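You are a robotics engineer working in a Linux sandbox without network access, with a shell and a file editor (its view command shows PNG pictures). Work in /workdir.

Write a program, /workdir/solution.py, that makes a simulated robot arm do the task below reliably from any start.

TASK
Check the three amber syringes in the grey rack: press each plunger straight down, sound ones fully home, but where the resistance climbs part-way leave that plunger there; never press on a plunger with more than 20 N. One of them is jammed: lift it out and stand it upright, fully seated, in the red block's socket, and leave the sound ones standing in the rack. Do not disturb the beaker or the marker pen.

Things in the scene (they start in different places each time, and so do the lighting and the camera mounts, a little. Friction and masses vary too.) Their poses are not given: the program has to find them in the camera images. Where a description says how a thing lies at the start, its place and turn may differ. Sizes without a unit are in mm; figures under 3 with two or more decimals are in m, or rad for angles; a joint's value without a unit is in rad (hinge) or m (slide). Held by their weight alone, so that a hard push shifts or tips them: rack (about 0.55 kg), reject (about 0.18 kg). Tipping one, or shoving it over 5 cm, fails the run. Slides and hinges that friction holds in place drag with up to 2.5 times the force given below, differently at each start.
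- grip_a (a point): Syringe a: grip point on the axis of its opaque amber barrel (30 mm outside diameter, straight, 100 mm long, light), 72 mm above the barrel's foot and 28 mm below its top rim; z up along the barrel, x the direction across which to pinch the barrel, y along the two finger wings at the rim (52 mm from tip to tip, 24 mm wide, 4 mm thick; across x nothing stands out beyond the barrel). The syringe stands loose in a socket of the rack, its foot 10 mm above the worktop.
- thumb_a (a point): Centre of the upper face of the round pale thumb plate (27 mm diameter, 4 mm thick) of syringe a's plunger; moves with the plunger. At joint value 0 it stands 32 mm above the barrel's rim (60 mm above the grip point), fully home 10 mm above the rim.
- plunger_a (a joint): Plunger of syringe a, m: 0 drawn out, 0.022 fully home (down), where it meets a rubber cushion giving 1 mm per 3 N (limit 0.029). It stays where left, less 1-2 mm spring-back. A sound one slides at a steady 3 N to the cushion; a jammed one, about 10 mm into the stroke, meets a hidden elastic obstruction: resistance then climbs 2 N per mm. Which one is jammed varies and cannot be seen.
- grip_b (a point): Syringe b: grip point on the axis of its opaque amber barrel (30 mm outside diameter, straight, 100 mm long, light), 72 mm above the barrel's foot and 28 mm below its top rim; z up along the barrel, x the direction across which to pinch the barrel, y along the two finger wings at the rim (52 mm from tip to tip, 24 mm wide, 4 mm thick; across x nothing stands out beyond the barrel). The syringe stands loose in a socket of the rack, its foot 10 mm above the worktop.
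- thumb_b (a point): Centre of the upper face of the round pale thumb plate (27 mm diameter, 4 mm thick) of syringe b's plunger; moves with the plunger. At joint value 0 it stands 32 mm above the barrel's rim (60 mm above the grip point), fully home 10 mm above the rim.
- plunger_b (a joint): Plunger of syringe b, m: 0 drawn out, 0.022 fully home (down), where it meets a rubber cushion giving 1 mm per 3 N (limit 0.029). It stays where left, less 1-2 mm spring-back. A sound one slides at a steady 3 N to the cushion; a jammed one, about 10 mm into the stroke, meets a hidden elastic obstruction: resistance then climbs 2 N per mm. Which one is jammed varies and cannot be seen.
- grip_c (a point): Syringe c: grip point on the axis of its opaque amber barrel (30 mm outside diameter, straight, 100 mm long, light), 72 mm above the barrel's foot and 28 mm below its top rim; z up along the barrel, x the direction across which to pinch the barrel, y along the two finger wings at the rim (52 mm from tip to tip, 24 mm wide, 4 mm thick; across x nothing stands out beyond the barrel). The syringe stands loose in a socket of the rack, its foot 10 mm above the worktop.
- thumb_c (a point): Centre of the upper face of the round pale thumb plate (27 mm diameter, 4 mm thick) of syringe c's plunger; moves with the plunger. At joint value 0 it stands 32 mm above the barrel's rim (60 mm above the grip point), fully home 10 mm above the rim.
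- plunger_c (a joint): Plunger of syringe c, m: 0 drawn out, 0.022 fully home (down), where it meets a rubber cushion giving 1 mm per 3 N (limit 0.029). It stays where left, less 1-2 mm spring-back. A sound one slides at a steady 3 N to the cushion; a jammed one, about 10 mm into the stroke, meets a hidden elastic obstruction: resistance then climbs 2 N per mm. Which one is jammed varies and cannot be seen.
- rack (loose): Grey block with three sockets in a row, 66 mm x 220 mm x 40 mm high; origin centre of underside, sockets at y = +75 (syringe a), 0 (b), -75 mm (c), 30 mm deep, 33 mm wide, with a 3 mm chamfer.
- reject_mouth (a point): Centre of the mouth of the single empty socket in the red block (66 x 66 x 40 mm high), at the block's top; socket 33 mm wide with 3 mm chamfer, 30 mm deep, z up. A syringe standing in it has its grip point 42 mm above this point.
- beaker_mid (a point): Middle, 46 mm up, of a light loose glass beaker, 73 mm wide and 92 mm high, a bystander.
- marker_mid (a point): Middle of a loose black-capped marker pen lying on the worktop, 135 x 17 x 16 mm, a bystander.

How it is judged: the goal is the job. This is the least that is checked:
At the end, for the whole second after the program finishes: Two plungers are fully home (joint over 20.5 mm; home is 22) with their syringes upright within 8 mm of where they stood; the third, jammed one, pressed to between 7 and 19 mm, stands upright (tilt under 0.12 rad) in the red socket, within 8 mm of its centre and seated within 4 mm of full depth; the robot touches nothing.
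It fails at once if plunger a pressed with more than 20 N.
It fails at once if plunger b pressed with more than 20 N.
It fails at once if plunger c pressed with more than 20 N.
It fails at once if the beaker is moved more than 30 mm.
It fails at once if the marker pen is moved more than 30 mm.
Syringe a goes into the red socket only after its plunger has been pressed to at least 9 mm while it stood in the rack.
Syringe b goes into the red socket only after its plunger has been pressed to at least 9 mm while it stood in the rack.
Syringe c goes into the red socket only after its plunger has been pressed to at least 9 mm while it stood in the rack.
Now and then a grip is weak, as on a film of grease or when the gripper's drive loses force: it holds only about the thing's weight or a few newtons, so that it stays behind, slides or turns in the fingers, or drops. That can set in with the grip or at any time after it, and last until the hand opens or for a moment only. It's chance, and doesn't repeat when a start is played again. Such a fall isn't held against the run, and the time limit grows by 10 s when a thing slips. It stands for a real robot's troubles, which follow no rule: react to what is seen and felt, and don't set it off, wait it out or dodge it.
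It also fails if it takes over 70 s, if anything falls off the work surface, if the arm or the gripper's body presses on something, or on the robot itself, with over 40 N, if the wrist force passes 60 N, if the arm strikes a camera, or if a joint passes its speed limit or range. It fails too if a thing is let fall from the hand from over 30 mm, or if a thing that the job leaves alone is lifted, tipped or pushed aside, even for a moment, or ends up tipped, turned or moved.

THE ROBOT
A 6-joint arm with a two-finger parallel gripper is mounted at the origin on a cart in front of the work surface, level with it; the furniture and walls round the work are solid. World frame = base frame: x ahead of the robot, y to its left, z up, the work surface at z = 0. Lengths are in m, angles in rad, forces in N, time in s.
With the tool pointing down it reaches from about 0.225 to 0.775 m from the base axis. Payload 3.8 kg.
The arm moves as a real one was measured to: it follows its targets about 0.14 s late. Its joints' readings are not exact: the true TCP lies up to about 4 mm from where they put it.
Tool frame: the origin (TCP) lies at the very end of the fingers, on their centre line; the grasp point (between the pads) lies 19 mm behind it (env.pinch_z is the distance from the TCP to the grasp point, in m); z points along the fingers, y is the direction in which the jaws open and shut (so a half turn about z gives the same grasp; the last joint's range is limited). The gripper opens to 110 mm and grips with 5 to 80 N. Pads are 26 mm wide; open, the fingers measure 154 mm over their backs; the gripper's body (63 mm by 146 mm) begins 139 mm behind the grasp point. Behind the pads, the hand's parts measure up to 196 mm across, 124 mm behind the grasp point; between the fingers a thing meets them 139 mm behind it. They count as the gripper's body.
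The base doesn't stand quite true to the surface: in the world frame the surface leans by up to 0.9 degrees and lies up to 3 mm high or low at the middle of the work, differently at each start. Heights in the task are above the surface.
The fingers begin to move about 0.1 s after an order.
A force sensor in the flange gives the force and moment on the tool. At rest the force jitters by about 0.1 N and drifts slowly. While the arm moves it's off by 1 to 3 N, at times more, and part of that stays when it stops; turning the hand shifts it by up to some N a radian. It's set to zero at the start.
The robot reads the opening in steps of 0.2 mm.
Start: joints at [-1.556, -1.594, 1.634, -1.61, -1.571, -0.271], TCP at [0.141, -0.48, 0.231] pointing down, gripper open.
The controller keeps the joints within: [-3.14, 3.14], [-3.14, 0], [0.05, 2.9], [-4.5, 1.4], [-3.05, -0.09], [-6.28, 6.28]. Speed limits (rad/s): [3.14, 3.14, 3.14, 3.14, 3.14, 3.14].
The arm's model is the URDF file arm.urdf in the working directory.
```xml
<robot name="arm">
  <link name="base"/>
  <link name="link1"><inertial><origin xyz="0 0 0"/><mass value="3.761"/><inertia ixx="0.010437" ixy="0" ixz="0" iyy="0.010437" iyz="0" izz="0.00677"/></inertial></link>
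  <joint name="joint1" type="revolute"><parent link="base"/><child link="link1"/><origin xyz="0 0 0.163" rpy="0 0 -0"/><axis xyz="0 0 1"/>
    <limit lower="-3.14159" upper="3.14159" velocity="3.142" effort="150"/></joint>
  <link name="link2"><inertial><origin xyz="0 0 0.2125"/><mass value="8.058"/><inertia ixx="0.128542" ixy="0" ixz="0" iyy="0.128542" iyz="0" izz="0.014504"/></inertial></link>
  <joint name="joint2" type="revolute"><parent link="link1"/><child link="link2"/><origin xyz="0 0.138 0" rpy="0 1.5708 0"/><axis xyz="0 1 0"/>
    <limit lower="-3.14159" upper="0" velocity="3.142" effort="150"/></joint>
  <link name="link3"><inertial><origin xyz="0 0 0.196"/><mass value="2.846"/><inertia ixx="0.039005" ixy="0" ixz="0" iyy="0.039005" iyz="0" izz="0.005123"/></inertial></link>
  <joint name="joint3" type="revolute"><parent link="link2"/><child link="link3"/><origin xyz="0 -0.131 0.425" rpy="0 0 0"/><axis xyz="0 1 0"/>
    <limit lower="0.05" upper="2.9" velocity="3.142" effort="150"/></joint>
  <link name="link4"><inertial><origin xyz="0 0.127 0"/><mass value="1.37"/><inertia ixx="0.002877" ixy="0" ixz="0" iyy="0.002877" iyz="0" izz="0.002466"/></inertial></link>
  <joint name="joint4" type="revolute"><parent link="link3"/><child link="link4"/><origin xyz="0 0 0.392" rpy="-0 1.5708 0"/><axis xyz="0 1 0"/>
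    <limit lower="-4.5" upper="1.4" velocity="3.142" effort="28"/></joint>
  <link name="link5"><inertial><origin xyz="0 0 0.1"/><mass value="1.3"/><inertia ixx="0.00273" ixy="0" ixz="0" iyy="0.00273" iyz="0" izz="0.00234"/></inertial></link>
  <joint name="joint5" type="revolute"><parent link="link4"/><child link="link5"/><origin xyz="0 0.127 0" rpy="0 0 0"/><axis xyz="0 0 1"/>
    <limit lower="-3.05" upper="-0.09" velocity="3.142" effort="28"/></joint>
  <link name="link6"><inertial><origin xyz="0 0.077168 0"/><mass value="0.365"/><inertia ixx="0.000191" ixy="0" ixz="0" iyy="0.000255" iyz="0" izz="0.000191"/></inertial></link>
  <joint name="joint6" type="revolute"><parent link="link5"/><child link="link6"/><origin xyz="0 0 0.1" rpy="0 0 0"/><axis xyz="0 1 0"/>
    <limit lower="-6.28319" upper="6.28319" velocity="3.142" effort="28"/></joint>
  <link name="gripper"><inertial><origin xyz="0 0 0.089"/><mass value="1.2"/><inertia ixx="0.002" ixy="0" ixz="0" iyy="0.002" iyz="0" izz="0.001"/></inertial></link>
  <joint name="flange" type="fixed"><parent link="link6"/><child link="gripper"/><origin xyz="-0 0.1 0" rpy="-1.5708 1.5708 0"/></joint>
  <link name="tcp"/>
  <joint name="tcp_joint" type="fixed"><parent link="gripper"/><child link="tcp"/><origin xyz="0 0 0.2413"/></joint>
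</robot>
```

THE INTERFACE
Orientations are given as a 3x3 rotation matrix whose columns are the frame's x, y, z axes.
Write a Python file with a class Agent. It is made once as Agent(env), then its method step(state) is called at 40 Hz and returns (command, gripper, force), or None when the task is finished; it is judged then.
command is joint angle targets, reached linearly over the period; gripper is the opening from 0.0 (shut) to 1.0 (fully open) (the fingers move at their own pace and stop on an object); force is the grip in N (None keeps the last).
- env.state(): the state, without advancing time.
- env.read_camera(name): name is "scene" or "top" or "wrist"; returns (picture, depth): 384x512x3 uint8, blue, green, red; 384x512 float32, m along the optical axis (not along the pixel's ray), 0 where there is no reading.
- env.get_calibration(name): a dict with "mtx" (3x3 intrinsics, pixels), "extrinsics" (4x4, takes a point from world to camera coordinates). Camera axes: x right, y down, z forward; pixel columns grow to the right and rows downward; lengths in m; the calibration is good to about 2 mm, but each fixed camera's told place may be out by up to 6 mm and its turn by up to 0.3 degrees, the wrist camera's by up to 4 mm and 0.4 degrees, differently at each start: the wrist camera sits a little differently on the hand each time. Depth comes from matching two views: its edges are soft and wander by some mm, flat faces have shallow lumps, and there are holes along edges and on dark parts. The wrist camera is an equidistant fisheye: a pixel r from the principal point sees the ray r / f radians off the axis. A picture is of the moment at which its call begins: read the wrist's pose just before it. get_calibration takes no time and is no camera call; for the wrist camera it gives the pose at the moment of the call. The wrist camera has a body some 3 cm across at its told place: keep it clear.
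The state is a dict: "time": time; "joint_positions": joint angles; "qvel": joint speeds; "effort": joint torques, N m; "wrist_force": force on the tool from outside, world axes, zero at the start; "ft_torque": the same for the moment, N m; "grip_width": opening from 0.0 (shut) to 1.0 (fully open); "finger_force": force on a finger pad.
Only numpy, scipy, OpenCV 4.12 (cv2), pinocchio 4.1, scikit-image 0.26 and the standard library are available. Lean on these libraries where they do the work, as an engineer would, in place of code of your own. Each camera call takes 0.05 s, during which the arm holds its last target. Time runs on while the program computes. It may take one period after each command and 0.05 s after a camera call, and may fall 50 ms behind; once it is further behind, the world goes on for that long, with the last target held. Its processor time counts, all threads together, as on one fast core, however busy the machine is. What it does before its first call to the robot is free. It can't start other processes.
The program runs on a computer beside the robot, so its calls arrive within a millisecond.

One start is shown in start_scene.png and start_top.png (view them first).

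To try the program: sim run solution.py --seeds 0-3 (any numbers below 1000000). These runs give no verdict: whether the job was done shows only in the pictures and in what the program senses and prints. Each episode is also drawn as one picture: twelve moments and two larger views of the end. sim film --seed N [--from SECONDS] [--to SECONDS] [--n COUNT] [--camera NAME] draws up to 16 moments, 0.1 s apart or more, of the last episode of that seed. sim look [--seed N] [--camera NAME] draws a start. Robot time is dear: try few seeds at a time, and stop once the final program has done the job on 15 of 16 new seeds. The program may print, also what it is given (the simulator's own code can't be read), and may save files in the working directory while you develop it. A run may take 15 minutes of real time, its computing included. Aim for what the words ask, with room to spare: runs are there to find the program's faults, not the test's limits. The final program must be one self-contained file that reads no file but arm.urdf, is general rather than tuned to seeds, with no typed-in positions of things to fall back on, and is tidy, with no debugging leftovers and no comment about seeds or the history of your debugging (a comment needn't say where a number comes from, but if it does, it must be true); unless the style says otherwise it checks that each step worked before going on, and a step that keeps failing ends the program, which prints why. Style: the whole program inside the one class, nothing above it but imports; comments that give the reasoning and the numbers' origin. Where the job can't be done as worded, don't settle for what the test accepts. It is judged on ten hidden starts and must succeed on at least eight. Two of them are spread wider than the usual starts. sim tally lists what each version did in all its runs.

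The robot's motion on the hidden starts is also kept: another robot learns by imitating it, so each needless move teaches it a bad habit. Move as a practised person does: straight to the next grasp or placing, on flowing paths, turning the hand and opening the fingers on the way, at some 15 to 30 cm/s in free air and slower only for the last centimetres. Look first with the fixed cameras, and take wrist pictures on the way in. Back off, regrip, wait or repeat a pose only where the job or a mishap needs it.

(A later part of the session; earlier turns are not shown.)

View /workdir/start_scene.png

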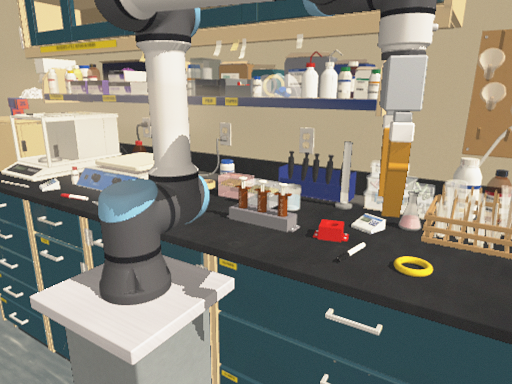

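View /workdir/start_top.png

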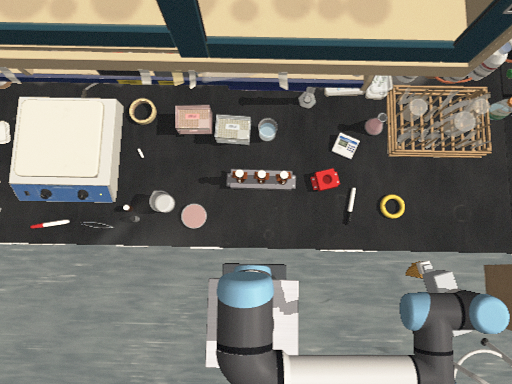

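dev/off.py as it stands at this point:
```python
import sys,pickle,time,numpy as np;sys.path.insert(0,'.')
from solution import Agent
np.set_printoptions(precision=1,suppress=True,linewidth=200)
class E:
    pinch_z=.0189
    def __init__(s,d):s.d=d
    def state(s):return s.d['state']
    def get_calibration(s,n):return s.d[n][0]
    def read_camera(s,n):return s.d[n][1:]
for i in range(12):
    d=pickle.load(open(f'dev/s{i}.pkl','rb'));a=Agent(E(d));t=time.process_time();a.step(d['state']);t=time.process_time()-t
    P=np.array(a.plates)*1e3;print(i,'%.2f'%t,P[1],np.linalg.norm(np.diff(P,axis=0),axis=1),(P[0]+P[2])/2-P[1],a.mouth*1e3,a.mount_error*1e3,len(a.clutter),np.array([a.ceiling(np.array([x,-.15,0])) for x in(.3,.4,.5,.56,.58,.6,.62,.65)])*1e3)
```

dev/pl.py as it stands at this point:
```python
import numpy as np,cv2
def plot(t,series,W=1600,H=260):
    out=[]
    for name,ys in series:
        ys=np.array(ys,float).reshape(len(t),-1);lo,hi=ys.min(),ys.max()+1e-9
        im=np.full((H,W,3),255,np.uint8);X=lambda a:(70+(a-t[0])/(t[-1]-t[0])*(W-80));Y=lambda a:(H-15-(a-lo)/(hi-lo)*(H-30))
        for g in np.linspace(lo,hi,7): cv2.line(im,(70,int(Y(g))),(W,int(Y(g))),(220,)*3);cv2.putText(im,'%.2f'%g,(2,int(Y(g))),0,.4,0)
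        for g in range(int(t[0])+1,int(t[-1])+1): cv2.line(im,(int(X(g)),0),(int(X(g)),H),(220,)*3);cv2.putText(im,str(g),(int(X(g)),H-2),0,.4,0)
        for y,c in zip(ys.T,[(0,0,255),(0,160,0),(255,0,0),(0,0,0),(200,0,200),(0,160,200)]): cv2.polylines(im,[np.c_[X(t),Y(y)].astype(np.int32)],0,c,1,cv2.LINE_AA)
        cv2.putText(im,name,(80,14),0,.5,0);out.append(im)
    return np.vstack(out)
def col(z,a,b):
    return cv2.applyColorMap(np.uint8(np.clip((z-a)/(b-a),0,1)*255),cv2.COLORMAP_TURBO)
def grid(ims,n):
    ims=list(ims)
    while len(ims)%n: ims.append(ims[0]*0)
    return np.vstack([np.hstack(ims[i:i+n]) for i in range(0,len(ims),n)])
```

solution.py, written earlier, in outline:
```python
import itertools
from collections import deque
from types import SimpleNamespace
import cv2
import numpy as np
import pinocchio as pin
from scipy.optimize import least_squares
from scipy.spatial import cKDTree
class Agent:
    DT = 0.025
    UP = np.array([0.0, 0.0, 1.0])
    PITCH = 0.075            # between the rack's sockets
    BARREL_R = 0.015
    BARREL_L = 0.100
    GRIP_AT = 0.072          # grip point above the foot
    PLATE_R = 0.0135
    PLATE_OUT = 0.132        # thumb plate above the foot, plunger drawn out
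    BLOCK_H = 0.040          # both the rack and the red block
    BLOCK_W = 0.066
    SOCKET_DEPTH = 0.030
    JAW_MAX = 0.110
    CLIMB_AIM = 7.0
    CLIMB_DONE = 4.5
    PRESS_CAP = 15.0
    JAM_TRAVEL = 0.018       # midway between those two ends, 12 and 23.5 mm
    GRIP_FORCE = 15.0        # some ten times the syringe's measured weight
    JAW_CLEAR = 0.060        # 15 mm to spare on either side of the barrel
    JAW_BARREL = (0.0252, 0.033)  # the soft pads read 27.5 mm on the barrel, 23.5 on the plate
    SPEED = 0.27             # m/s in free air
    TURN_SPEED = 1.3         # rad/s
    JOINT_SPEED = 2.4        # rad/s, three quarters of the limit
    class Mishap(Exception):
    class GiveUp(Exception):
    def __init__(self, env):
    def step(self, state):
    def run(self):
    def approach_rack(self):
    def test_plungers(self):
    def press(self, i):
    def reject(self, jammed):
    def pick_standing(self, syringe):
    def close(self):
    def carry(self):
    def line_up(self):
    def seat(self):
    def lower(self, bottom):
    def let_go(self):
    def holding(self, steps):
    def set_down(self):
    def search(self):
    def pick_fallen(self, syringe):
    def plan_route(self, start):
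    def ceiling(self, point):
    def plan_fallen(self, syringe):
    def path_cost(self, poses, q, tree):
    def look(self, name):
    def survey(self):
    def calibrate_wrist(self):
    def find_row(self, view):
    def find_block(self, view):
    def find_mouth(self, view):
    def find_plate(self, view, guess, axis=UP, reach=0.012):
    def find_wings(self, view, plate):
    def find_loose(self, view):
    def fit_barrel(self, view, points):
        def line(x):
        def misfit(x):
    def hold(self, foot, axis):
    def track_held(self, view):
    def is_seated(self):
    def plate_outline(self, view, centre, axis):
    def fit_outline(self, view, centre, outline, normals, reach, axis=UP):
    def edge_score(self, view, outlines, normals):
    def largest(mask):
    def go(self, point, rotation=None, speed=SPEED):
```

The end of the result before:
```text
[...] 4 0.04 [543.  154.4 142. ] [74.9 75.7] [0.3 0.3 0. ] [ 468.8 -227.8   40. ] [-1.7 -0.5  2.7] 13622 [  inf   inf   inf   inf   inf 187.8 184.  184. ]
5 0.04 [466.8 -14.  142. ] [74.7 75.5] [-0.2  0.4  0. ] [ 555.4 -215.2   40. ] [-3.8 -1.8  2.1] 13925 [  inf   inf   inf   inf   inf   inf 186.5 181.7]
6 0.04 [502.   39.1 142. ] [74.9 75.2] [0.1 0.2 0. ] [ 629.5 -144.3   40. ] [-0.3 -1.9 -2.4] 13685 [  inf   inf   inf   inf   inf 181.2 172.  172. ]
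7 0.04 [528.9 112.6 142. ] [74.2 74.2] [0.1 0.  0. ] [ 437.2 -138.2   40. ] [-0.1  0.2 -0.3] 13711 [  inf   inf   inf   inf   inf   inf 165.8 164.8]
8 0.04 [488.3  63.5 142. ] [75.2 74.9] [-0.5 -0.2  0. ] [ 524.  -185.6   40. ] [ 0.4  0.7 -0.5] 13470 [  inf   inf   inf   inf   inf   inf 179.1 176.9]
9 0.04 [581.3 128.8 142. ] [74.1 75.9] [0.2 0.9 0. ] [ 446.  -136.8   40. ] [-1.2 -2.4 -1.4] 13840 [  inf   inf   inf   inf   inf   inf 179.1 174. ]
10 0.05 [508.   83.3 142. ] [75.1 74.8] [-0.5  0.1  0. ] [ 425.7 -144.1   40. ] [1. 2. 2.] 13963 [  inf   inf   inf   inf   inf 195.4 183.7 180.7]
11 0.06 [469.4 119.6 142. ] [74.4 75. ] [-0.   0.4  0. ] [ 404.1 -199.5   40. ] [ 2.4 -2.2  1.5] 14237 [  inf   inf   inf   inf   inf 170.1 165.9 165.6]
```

```bash
cd /workdir; time sim run dev/t.py --seeds 0-3; cat >> dev/off.py <<'E'
    c=a.clutter;c=c[(abs(c[:,1])<.35)&(c[:,2]>.2)]
    if i<4: print([(round(z*100),round(np.percentile(k,1)*1e3)) for z in np.arange(.3,.64,.01) for k in [c[(c[:,2]>z)&(c[:,2]<z+.01),0]] if len(k)])
E
python3 dev/off.py | grep '^\['
```

```text
seed 0: ran (22.17 s)
  peaks (forces smoothed over 0.04 s; joint_speed as a share of its limit): {'wrist_N': 26.41, 'joint_speed': 0.31}
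  printed:
    key 61992
    Plunger 1: slid at 4.4 N, climbed to 9.1 N at 23.9 mm.
    Plunger 2: slid at 6.6 N, climbed to 11.4 N at 11.2 mm.
    Plunger 3: slid at 4.6 N, climbed to 9.3 N at 21.3 mm.
      route [503.7 125.9   6.3] 2 0.063 shiftz -2.0
     11.68 held [ 0.   0.  53.1] -> [ 3.5  0.  53.6] ax -0.030
     13.22 held [ 3.5  0.  53.6] -> [ 2.2  0.  53.5] ax -0.022
      mouth [ 411.7 -201.2   38. ] [2.1 3.5 1.9]
      14.30 lowered 19.0
     14.30 held [ 2.2  0.  53.5] -> [ 1.8  0.  53.2] ax -0.016
    The foot caught on the socket's edge; lining up again.
     14.93 held [ 1.8  0.  53.2] -> [ 2.5  0.  53.5] ax -0.024
      mouth [ 413.8 -197.7   39.9] [-0.7 -0.5  0.3]
      15.85 lowered 19.0
     15.85 held [ 2.5  0.  53.5] -> [ 1.5  0.  53.2] ax -0.013
    The foot caught on the socket's edge; lining up again.
     16.48 held [ 1.5  0.  53.2] -> [ 1.1  0.  51.3] ax 0.001
      mouth [ 413.1 -198.2   40.1] [ 0.1 -0.7  0. ]
      17.43 lowered 19.0
     17.43 held [ 1.1  0.  51.3] -> [ 0.8  0.  50.9] ax 0.007
    The foot caught on the socket's edge; lining up again.
     18.05 held [ 0.8  0.  50.9] -> [-0.4  0.  49.5] ax 0.029
      mouth [ 413.2 -198.9   40.1] [ 0.1 -1.5 -0.1]
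    Mishap at 18.2 s: the foot does not enter the socket.
     18.52 held [-0.4  0.  49.5] -> [-0.3  0.  49.5] ax 0.029
      19.60 lowered 31.1
     20.57 loose wrist (array([ 412.8, -198.4,    6.7]), array([  0.,   0., 100.]))
     20.77 loose wrist (array([ 413.3, -197.8,    6.8]), array([  0.,   0., 100.]))
      seated True [ 0.4 -4.  -3.3] touch-seen [-0.9 -0.5 -2.3]
    Done: two plungers are home and the jammed syringe is seated in the red block.
      end 20.8
seed 1: ran (18.02 s)
  peaks (forces smoothed over 0.04 s; joint_speed as a share of its limit): {'wrist_N': 12.91, 'joint_speed': 0.25}
  printed:
    key 11779
    Plunger 1: slid at 6.8 N, climbed to 11.6 N at 21.7 mm.
    Plunger 2: slid at 7.5 N, climbed to 12.1 N at 24.1 mm.
    Plunger 3: slid at 6.6 N, climbed to 11.2 N at 10.5 mm.
      route [546.2 260.   14.7] 2 0.071 shiftz 6.1
     11.50 held [-0.   0.  53.1] -> [ 2.7  0.  53. ] ax -0.021
     13.70 held [ 2.7  0.  53. ] -> [ 1.6  0.  53. ] ax -0.014
      mouth [ 543.  -265.4   46.1] [-1.4  1.6  3.5]
      15.70 lowered -3.2
      seated True [ 0.5 -0.6 -3. ] touch-seen [1.1 0.9 0. ]
    Done: two plungers are home and the jammed syringe is seated in the red block.
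      end 16.7
seed 2: stopped at 23.30 s: the program stopped with an error, or used up its computing time (23.3 s)
  peaks (forces smoothed over 0.04 s; joint_speed as a share of its limit): {'wrist_N': 29.77, 'joint_speed': 0.23}
  printed:
    Traceback (most recent call last):
      File "/workdir/dev/t.py", line 977, in step
        pickle.dump((s.L,[(t,dict(vars(v),picture=v.picture.astype(np.uint8))) for t,v in s.P],{k:getattr(s,k,None) for k in('plates','mouth','clutter','floor','sound','length','bench','q','origin','held','berth')}),open('/workdir/dev/r_%d.pkl'%s.key,'wb'))
        ~~~~~~~~~~~^^^^^^^^^^^^^^^^^^^^^^^^^^^^^^^^^^^^^^^^^^^^^^^^^^^^^^^^^^^^^^^^^^^^^^^^^^^^^^^^^^^^^^^^^^^^^^^^^^^^^^^^^^^^^^^^^^^^^^^^^^^^^^^^^^^^^^^^^^^^^^^^^^^^^^^^^^^^^^^^^^^^^^^^^^^^^^^^^^^^^^^^^^^^^^^^^^^^^^^^^^^^^^^^^^^^^^^^^^^^^^^^^^^^^^^^^^^^^^
    OSError: [Errno 27] File too large
    key 99027
    Plunger 1: slid at 6.8 N, climbed to 11.7 N at 10.4 mm.
    Plunger 2: slid at 7.1 N, climbed to 11.6 N at 20.8 mm.
    Plunger 3: slid at 6.3 N, climbed to 10.9 N at 23.6 mm.
      route [547.8 -26.6   1.6] 1 0.056 shiftz -8.9
     11.18 held [ 0.  -0.  53.1] -> [ 3.4 -0.  52.5] ax -0.022
     12.20 held [ 3.4 -0.  52.5] -> [ 1.8 -0.  52.5] ax -0.008
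      mouth [ 427.8 -264.8   31.1] [ 0.  -2.2  5.5]
      13.07 lowered 25.6
     13.07 held [ 1.8 -0.  52.5] -> [ 2.2 -0.  52.3] ax -0.011
    The foot caught on the socket's edge; lining up again.
     13.68 held [ 2.2 -0.  52.3] -> [ 2.4  0.  51.9] ax -0.011
      mouth [ 427.9 -267.    36.6] None
     14.47 held [ 2.4  0.  51.9] -> [ 2.3  0.  51.8] ax -0.012
      mouth [ 427.9 -267.    36.6] [ 0.8  0.8 -0.3]
      15.68 lowered 20.2
     15.68 held [ 2.3  0.  51.8] -> [ 1.1  0.  51.3] ax -0.001
    The foot caught on the socket's edge; lining up again.
     16.30 held [ 1.1  0.  51.3] -> [ 2.4  0.  51.6] ax -0.012
      mouth [ 428.7 -266.2   36.3] None
     17.10 held [ 2.4  0.  51.6] -> [ 2.4  0.  51.5] ax -0.012
      mouth [ 428.7 -266.2   36.3] [-0.4 -0.7 -0. ]
      18.27 lowered 21.1
     18.27 held [ 2.4  0.  51.5] -> [ 2.6  0.  51.4] ax -0.012
    The foot caught on the socket's edge; lining up again.
     18.90 held [ 2.6  0.  51.4] -> [ 2.2  0.  51.4] ax -0.010
      mouth [ 428.3 -266.9   36.3] None
     19.70 held [ 2.2  0.  51.4] -> [ 2.3  0.  51.3] ax -0.011
      mouth [ 428.3 -266.9   36.3] [-0.5 -1.1  0.1]
    Mishap at 20.1 s: the foot does not enter the socket.
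     20.48 held [ 2.3  0.  51.3] -> [ 2.4  0.  51.4] ax -0.012
      22.02 lowered 11.4
     23.00 loose wrist (array([ 428.3, -266.2,    2.8]), array([  0.,   0., 100.]))
     23.20 loose wrist (array([ 428.6, -266.2,    2.7]), array([  0.,   0., 100.]))
      seated True [ 0.7  1.7 -3.6] touch-seen [2.3 1.9 4.4]
    Done: two plungers are home and the jammed syringe is seated in the red block.
      end 23.2
seed 3: ran (16.1 s, 0.05 s of it while the program computed)
  peaks (forces smoothed over 0.04 s; joint_speed as a share of its limit): {'wrist_N': 11.82, 'joint_speed': 0.25}
  printed:
    key 10729
    Plunger 1: slid at 6.1 N, climbed to 11.1 N at 20.3 mm.
    Plunger 2: slid at 3.4 N, climbed to 8.7 N at 21.2 mm.
    Plunger 3: slid at 5.0 N, climbed to 9.7 N at 12.7 mm.
      route [475.2  41.8  10. ] 2 0.089 shiftz -3.3
     10.25 held [ 0.  -0.  53.1] -> [ 3.3 -0.  52.8] ax -0.029
     11.75 held [ 3.3 -0.  52.8] -> [ 1.8 -0.  52.8] ax -0.017
      mouth [ 374.5 -265.3   36.7] [ 0.3 -0.9  3. ]
      13.72 lowered -0.9
      seated True [ 0.1 -1.3 -0.8] touch-seen [1.1 0.5 4.4]
    Done: two plungers are home and the jammed syringe is seated in the red block.
      end 14.7
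seed 0 drawn, picture: /workdir/pics/film_19_0.png
seed 1 drawn, picture: /workdir/pics/film_19_1.png
seed 2 drawn, picture: /workdir/pics/film_19_2.png
seed 3 drawn, picture: /workdir/pics/film_19_3.png
4 run
[(36, 725), (37, 715), (38, 716), (39, 715), (40, 717), (41, 724), (42, 726), (43, 735), (44, 741), (45, 743), (46, 741), (47, 750), (48, 756), (49, 773), (50, 776), (51, 902), (52, 902), (53, 899), (54, 905), (58, 656), (59, 657), (60, 657), (61, 655), (62, 658), (63, 664)]
[(37, 724), (38, 720), (39, 723), (40, 724), (41, 729), (42, 732), (43, 735), (44, 739), (45, 748), (46, 747), (47, 752), (48, 758), (49, 769), (50, 782), (51, 787), (52, 902), (53, 908), (54, 902), (55, 909), (56, 930), (58, 663), (59, 660), (60, 661), (61, 660), (62, 661), (63, 664)]
[(36, 713), (37, 708), (38, 711), (39, 715), (40, 716), (41, 719), (42, 722), (43, 731), (44, 734), (45, 742), (46, 745), (47, 750), (48, 761), (49, 767), (50, 876), (51, 896), (52, 898), (53, 891), (54, 896), (55, 909), (57, 654), (58, 652), (59, 650), (60, 650), (61, 651), (62, 656), (63, 658)]
[(35, 724), (36, 723), (37, 718), (38, 718), (39, 720), (40, 725), (41, 724), (42, 728), (43, 734), (44, 743), (45, 746), (46, 750), (47, 749), (48, 766), (49, 774), (50, 781), (51, 802), (52, 909), (53, 906), (54, 909), (55, 923), (56, 982), (57, 658), (58, 653), (59, 654), (60, 654), (61, 652), (62, 655), (63, 662)]

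real	0m43.234s
user	0m0.023s
sys	0m0.004s
```

```bash
cd /workdir/dev; cat > tr.py <<'E'
import pickle,sys;from pl import *
np.set_printoptions(precision=1,suppress=True,linewidth=200)
L,P,S=pickle.load(open(f'r_{sys.argv[1]}.pkl','rb'));g=lambda n:np.array([l[n] for l in L]);t=g('time')
v=np.gradient(g('p'),t,axis=0)
cv2.imwrite('a.png',plot(t,[('F',g('wrist_force')),('z',np.c_[g('cmd')[:,2],g('p')[:,2]]*1e3),('v',np.c_[v,np.linalg.norm(v,axis=1)]),('grip',np.c_[g('grip_width')*110,g('finger_force')].clip(0,62)),('cpu',g('cpu'))],H=220))
ims=[]
for tt,p in P:
    if p['name']=='wrist': im=p['picture'].copy();cv2.putText(im,'%.2f'%tt,(5,375),0,.7,(0,255,255),2);ims.append(im)
cv2.imwrite('b.png',grid(ims[1:13],3))
for a,b in zip(sys.argv[2::2],sys.argv[3::2]):
    for l in L:
        if float(a)<=l['time']<=float(b): print('%.3f'%l['time'],l['cmd']*1e3,l['p']*1e3,l['wrist_force'],'%.1f %.1f'%(l['finger_force'],l['grip_width']*110))
    print()
E
python3 tr.py 61992 7.3 8.2 13.8 14.7
```

View /workdir/dev/a.png

View /workdir/dev/b.png

```text
7.300 [508.1 139.3 151.4] [504.4 127.2 145.5] [ 2.9 -2.9  0.5] 0.0 0.4
7.325 [509.6 143.9 151.5] [504.8 128.2 147.2] [ 3.3 -2.8  0.8] 0.0 0.4
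7.350 [511.3 149.  151.5] [505.3 129.6 148.5] [ 3.3 -3.   1.2] 0.0 0.4
7.375 [513.1 154.5 151.6] [505.9 131.6 149.3] [ 3.3 -3.2  0.4] 0.0 0.4
7.400 [515.  160.2 151.6] [506.7 134.1 150. ] [ 2.5 -3.2  1.1] 0.0 0.4
7.425 [516.9 166.  151.7] [507.8 137.2 150.5] [ 2.  -2.9  0.2] 0.0 0.4
7.450 [518.8 171.7 151.8] [509.  140.9 150.9] [ 2.5 -2.5  0.2] 0.0 0.4
7.475 [520.5 177.  151.8] [510.4 145.1 151.2] [ 2.6 -2.4  0.1] 0.0 0.4
7.500 [522.1 181.8 151.9] [511.9 149.7 151.4] [ 2.7 -2.5  0.4] 0.0 0.4
7.525 [523.5 186.  151.9] [513.6 154.6 151.5] [ 3.2 -1.9 -0.1] 0.0 0.4
7.550 [524.6 189.5 151.7] [515.2 159.7 151.7] [ 3.7 -1.6 -0.1] 0.0 0.4
7.575 [525.5 192.2 151.2] [516.9 164.8 151.8] [ 3.7 -1.2 -0.9] 0.0 0.4
7.600 [526.2 194.3 150.4] [518.5 169.8 151.8] [ 3.4 -1.1 -0.4] 0.0 0.4
7.625 [526.6 195.6 149.3] [520.1 174.5 151.8] [ 3.  -0.8 -0.9] 0.0 0.4
7.650 [526.9 196.4 148. ] [521.5 178.9 151.8] [ 2.9 -1.2  0.2] 0.0 0.4
7.675 [527.  196.8 146.7] [522.7 182.7 151.6] [ 2.7 -0.4  0.3] 0.0 0.4
7.700 [527.1 196.9 145.6] [523.8 186.1 151.2] [ 3.4 -0.1  0. ] 0.0 0.4
7.725 [527.1 196.9 144.3] [524.6 188.8 150.5] [ 3.  -0.1 -0. ] 0.0 0.4
7.750 [527.1 196.9 143.3] [525.3 191.  149.7] [ 3.  -0.4  0.5] 0.0 0.4
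7.775 [527.1 196.9 142.7] [525.8 192.7 148.8] [ 3.4 -0.4  0.3] 0.0 0.4
7.800 [527.1 196.9 142.2] [526.2 193.9 147.8] [ 3.7 -0.5  0.3] 0.0 0.4
7.825 [527.1 196.9 141.8] [526.4 194.8 146.8] [ 3.4 -0.9 -0.1] 0.0 0.4
7.850 [527.1 196.9 141.3] [526.6 195.4 145.8] [ 3.5 -1.4  0.1] 0.0 0.4
7.875 [527.1 196.9 140.9] [526.7 195.9 144.8] [ 3.4 -1.  -0. ] 0.0 0.4
7.900 [527.1 196.9 140.4] [526.7 196.2 144. ] [ 3.2 -1.1  0.1] 0.0 0.4
7.925 [527.1 196.9 140. ] [526.8 196.4 143.3] [ 3.2 -1.1  0.3] 0.0 0.4
7.950 [527.1 196.9 139.5] [526.9 196.6 142.7] [ 3.2 -1.5  0.1] 0.0 0.4
7.975 [527.1 196.9 139.1] [526.9 196.7 142.1] [ 2.8 -1.9 -0.1] 0.0 0.4
8.000 [527.1 196.9 138.6] [527.  196.7 141.6] [ 2.9 -1.7  0.2] 0.0 0.4
8.025 [527.1 196.9 138.2] [527.  196.8 141.1] [ 3.2 -1.8 -0. ] 0.0 0.4
8.050 [527.1 196.9 137.7] [527.  196.8 140.6] [ 3.3 -1.2 -0.1] 0.0 0.4
8.075 [527.1 196.9 137.3] [527.  196.8 140.1] [ 3.5 -1.1  0.2] 0.0 0.4
8.100 [527.1 196.9 136.8] [527.  196.8 139.7] [ 3.5 -1.2  0.5] 0.0 0.4
8.125 [527.1 196.9 136.4] [527.  196.9 139.2] [ 3.  -1.5  0.4] 0.0 0.4
8.150 [527.1 196.9 135.9] [527.  196.9 138.8] [ 3.  -1.5  0.4] 0.0 0.4
8.175 [527.1 196.9 135.5] [527.  196.9 138.3] [ 3.1 -1.3  0.3] 0.0 0.4
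8.200 [527.1 196.9 135. ] [527.  196.9 137.8] [ 3.1 -1.6  0.3] 0.0 0.4

13.800 [ 413.3 -198.6   97.3] [ 413.4 -196.9  107.2] [ 3.4 -3.8 -1. ] 15.0 27.3
13.825 [ 413.3 -198.6   96.5] [ 413.3 -197.4  105.1] [ 3.2 -3.  -2.1] 15.0 27.3
13.850 [ 413.3 -198.6   95.6] [ 413.2 -197.7  103.2] [ 3.5 -2.6 -1.8] 15.0 27.3
13.875 [ 413.3 -198.6   94.4] [ 413.1 -197.9  101.6] [ 3.3 -2.2 -2.1] 15.0 27.3
13.900 [ 413.3 -198.6   93.3] [ 413.1 -198.1  100.2] [ 3.2 -2.7 -1.6] 15.0 27.3
13.925 [ 413.3 -198.6   92.2] [ 413.1 -198.2   99. ] [ 3.6 -3.1 -1.3] 15.0 27.3
13.950 [ 413.3 -198.6   91.1] [ 413.1 -198.3   97.9] [ 2.9 -2.5 -1.3] 15.0 27.3
13.975 [ 413.3 -198.6   89.9] [ 413.2 -198.4   96.8] [ 2.9 -2.4 -0.3] 15.0 27.3
14.000 [ 413.3 -198.6   88.8] [ 413.2 -198.4   95.7] [ 3.9 -2.  -0.9] 15.0 27.3
14.025 [ 413.3 -198.6   87.7] [ 413.2 -198.5   94.6] [ 3.5 -2.6 -1.4] 15.0 27.3
14.050 [ 413.3 -198.6   86.6] [ 413.2 -198.5   93.4] [ 3.5 -2.  -1.5] 15.0 27.3
14.075 [ 413.3 -198.6   85.4] [ 413.2 -198.5   92.3] [ 4.1 -2.2 -1. ] 15.0 27.3
14.100 [ 413.3 -198.6   84.3] [ 413.2 -198.5   91.2] [ 3.5 -2.2 -0.6] 15.0 27.3
14.125 [ 413.3 -198.6   83.2] [ 413.2 -198.5   90.1] [ 3.8 -2.2 -1.3] 15.0 27.3
14.150 [ 413.3 -198.6   82.1] [ 413.2 -198.5   89. ] [ 3.7 -1.7 -1.4] 15.0 27.3
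14.175 [ 413.3 -198.6   80.9] [ 413.2 -198.5   87.8] [ 3.7 -2.1 -1.2] 15.0 27.3
14.200 [ 413.3 -198.6   79.8] [ 413.2 -198.5   86.7] [ 3.9 -2.4 -1.5] 15.0 27.3
14.225 [ 413.3 -198.6   78.7] [ 413.2 -198.5   85.6] [ 3.9 -2.  -1.5] 15.0 27.3
14.250 [ 413.3 -198.6   77.6] [ 413.2 -198.5   84.5] [ 3.9 -2.5 -1.3] 15.0 27.3
14.275 [ 413.3 -198.6   76.4] [ 413.2 -198.5   83.4] [ 3.6 -2.   1.6] 15.0 27.3
14.300 [ 413.3 -198.6   76.5] [ 413.4 -198.6   82.4] [ 4.3  0.6 10.2] 15.0 27.3
14.375 [ 413.3 -198.6   77. ] [ 413.3 -198.5   79.1] [ 4.1 -2.5 -1.7] 15.0 27.3
14.400 [ 413.3 -198.6   78.2] [ 413.2 -198.5   78.3] [ 4.5 -2.8 -2.2] 15.0 27.3
14.425 [ 413.3 -198.6   80.4] [ 413.2 -198.4   77.7] [ 4.1 -2.4 -2.3] 15.0 27.3
14.450 [ 413.3 -198.6   83.6] [ 413.1 -198.4   77.4] [ 4.1 -2.5 -2.2] 15.0 27.3
14.475 [ 413.3 -198.6   87.6] [ 413.1 -198.4   77.4] [ 4.3 -2.5 -2.6] 15.0 27.3
14.500 [ 413.3 -198.6   92.2] [ 413.  -198.3   77.8] [ 4.3 -2.  -2.9] 15.0 27.3
14.525 [ 413.3 -198.6   97.2] [ 413.  -198.3   78.7] [ 4.1 -2.2 -3.1] 15.0 27.3
14.550 [ 413.3 -198.6  102. ] [ 412.9 -198.3   80.3] [ 4.1 -2.2 -3.9] 15.0 27.3
14.575 [ 413.3 -198.6  106.4] [ 412.9 -198.2   82.6] [ 4.1 -2.5 -3.5] 15.0 27.3
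14.600 [ 413.3 -198.6  110.2] [ 412.9 -198.3   85.6] [ 3.8 -2.  -3.4] 15.0 27.3
14.625 [ 413.4 -198.6  113.2] [ 413.  -198.3   89.1] [ 3.7 -3.  -3.3] 15.0 27.3
14.650 [ 413.4 -198.6  115.5] [ 413.1 -198.4   92.9] [ 3.6 -2.8 -2.3] 15.0 27.3
14.675 [ 413.4 -198.6  117. ] [ 413.2 -198.5   96.9] [ 4.  -2.4 -2.1] 15.0 27.3
14.700 [ 413.4 -198.6  117.8] [ 413.3 -198.6  100.7] [ 4.  -2.6 -1.6] 15.0 27.3
```

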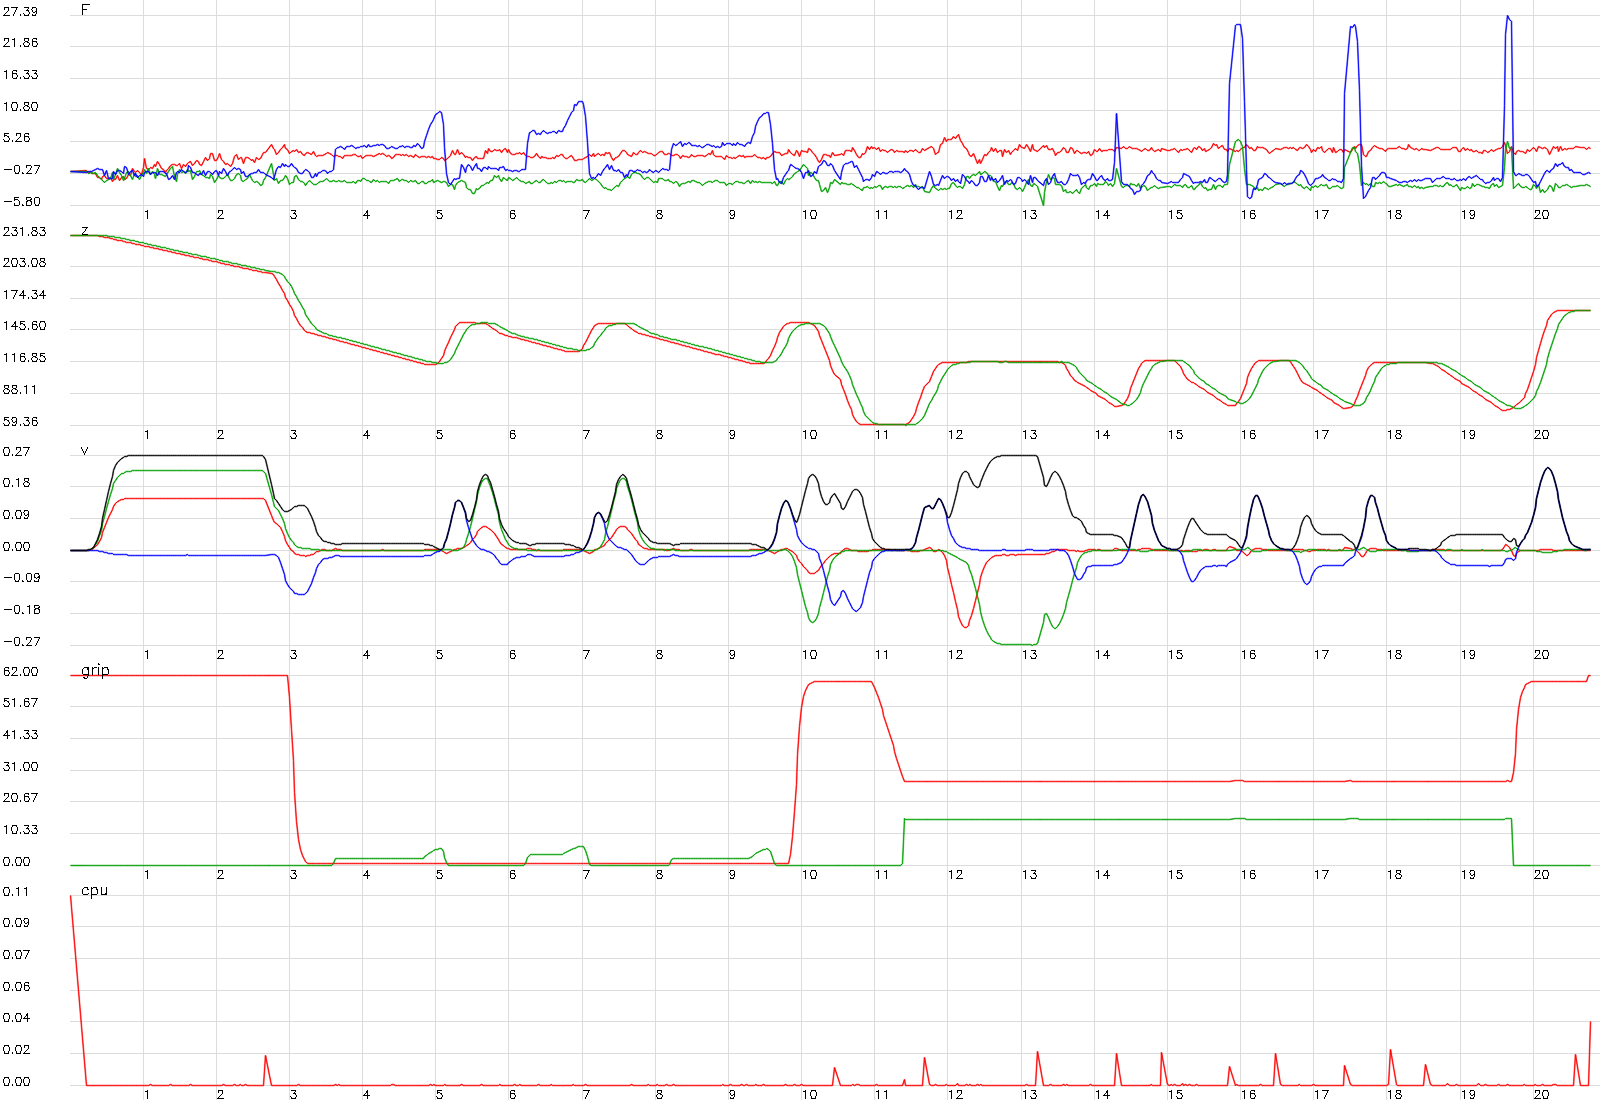

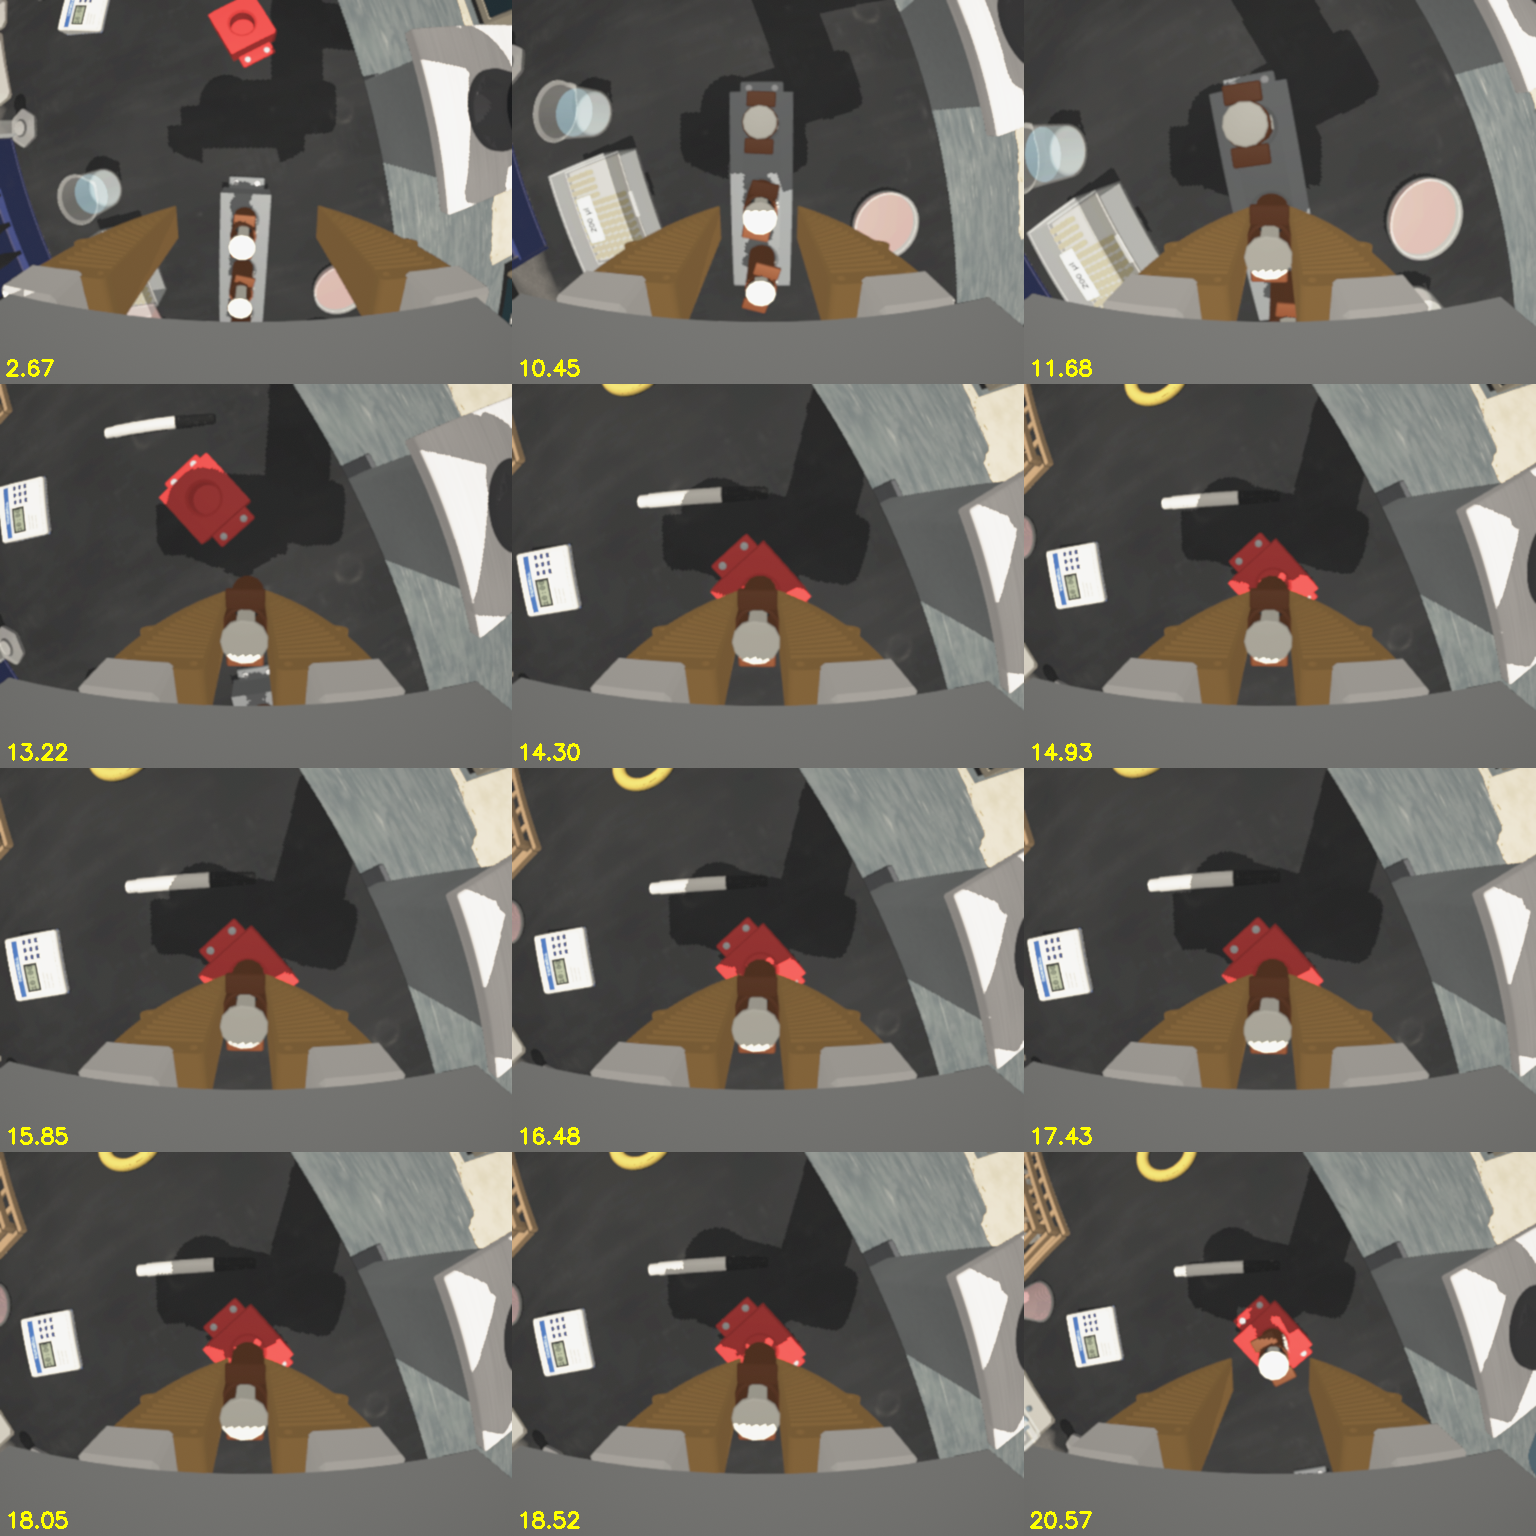

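```bash
cd /workdir; cat > dev/ov.py <<'E'
import sys,pickle,numpy as np,cv2;sys.path[:0]=['.','dev']
from solution import Agent;from types import SimpleNamespace as NS;from pl import *
np.set_printoptions(precision=1,suppress=True,linewidth=200)
def proj(v,p):
    l=(p-v.pose[:3,3])@v.pose[:3,:3];xy=l[:,:2]/l[:,2:];r=np.linalg.norm(xy,axis=1,keepdims=True);return xy*np.arctan(r)/r*v.mtx[0,0]+v.mtx[:2,2]
o=[]
for k in sys.argv[1:]:
    L,P,S=pickle.load(open(f'dev/r_{k}.pkl','rb'));a=Agent(NS(pinch_z=.0189));vars(a).update(S)
    W=[NS(**dict(p,picture=p['picture'].astype('f4'))) for t,p in P if p['name']=='wrist']
    for v in W[3:5]:
        h=v.hand;ax=-h.rotation[:,2];pl=a.find_plate(v,h.act(np.array([0,0,-.068])),ax)
        s=''
        for q in [pl]+[a.find_plate(v,p-[0,0,.02]) for p in a.sound]:
            if q is None: continue
            d=v.points[v.amber]-q;r=a.flat(d);w=d[(r>.018)&(r<.025)&(d[:,2]>-.03)];s+=' %.1f'%(np.median(w[:,2])*-1e3)
            if q is pl: rim=np.median(w[:,2])
        print(k,h.actInv(pl)*1e3,'plate-rim',s)
        im=cv2.resize((v.picture[180:290,205:285]*1.6).clip(0,255).astype('u1'),None,fx=6,fy=6,interpolation=cv2.INTER_CUBIC);c=a.circle(ax,48)
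        wing=np.array([[x,y,0] for x in(-.026,.026) for y in np.linspace(-.012,.012,7)])@h.rotation.T
        for pts,cl in((pl+.0135*c,(255,0,0)),(pl+ax*(rim-.1)+.015*c,(0,255,0)),(pl+ax*rim+wing,(0,255,255))):
            for u in (proj(v,pts)-[205,180]+.5)*6: cv2.circle(im,tuple(int(x) for x in u),1,cl,-1)
        o.append(im)
cv2.imwrite('dev/a.png',grid(o[0::2]+o[1::2],3))
E
python3 dev/ov.py 61992 11779 10729; cd dev; python3 - <<'E'
import pickle,numpy as np
np.set_printoptions(precision=2,suppress=True)
L,P,S=pickle.load(open('r_61992.pkl','rb'))
for l in L:
    if 15.7<l['time']<16.15: print(round(l['time'],3),l['p']*1e3,l['wrist_force'],l['ft_torque'])
E
```

View /workdir/dev/a.png

```text
61992 [ -0.1   0.1 -68.7] plate-rim  19.1 8.5
61992 [ -0.4   0.1 -68.8] plate-rim  19.2
11779 [  0.1   0.4 -69.9] plate-rim  19.3 8.1 7.7
11779 [  0.1   0.4 -69.9] plate-rim  19.3
10729 [ -0.1  -0.4 -67.9] plate-rim  19.6 8.3 8.9
10729 [ -0.1  -0.2 -67.9] plate-rim  19.7
15.725 [ 412.47 -199.19   88.17] [ 4.5  -2.43 -1.24] [-0.05 -0.18 -0.  ]
15.75 [ 412.46 -199.19   87.04] [ 4.54 -2.72 -1.66] [-0.06 -0.16 -0.01]
15.775 [ 412.47 -199.19   85.92] [ 3.96 -2.16 -1.78] [-0.05 -0.16 -0.01]
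15.8 [ 412.46 -199.19   84.79] [ 3.86 -2.15 -1.64] [-0.05 -0.16 -0.01]
15.825 [ 412.46 -199.19   83.66] [ 3.56 -2.25 -0.4 ] [ 0.01 -0.11 -0.01]
15.85 [ 412.64 -199.23   82.69] [ 4.04  1.36 15.39] [ 1.07 -0.17 -0.03]
15.925 [ 413.66 -199.57   80.78] [ 3.55  5.31 25.56] [ 2.36  0.32 -0.06]
15.95 [ 413.68 -199.52   80.12] [ 3.67  5.54 25.81] [ 2.36  0.23 -0.06]
15.975 [ 413.67 -199.45   79.6 ] [ 3.53  5.73 25.67] [ 2.42  0.19 -0.06]
16.0 [ 413.67 -199.41   79.3 ] [ 3.91  5.34 25.77] [ 2.41  0.15 -0.04]
16.025 [ 413.62 -199.35   79.3 ] [ 4.25  4.35 23.22] [ 2.17  0.07 -0.06]
16.05 [ 413.47 -199.33   79.62] [ 4.28  0.61 12.33] [ 0.96 -0.19 -0.01]
16.075 [ 413.14 -199.3    80.32] [ 4.76 -2.29  0.48] [ 0.   -0.35 -0.  ]
16.1 [ 412.68 -199.14   81.46] [ 4.55 -2.17 -4.29] [ 0.03 -0.26 -0.01]
16.125 [ 412.37 -198.99   83.4 ] [ 4.06 -2.18 -4.65] [ 0.05 -0.13  0.  ]
```

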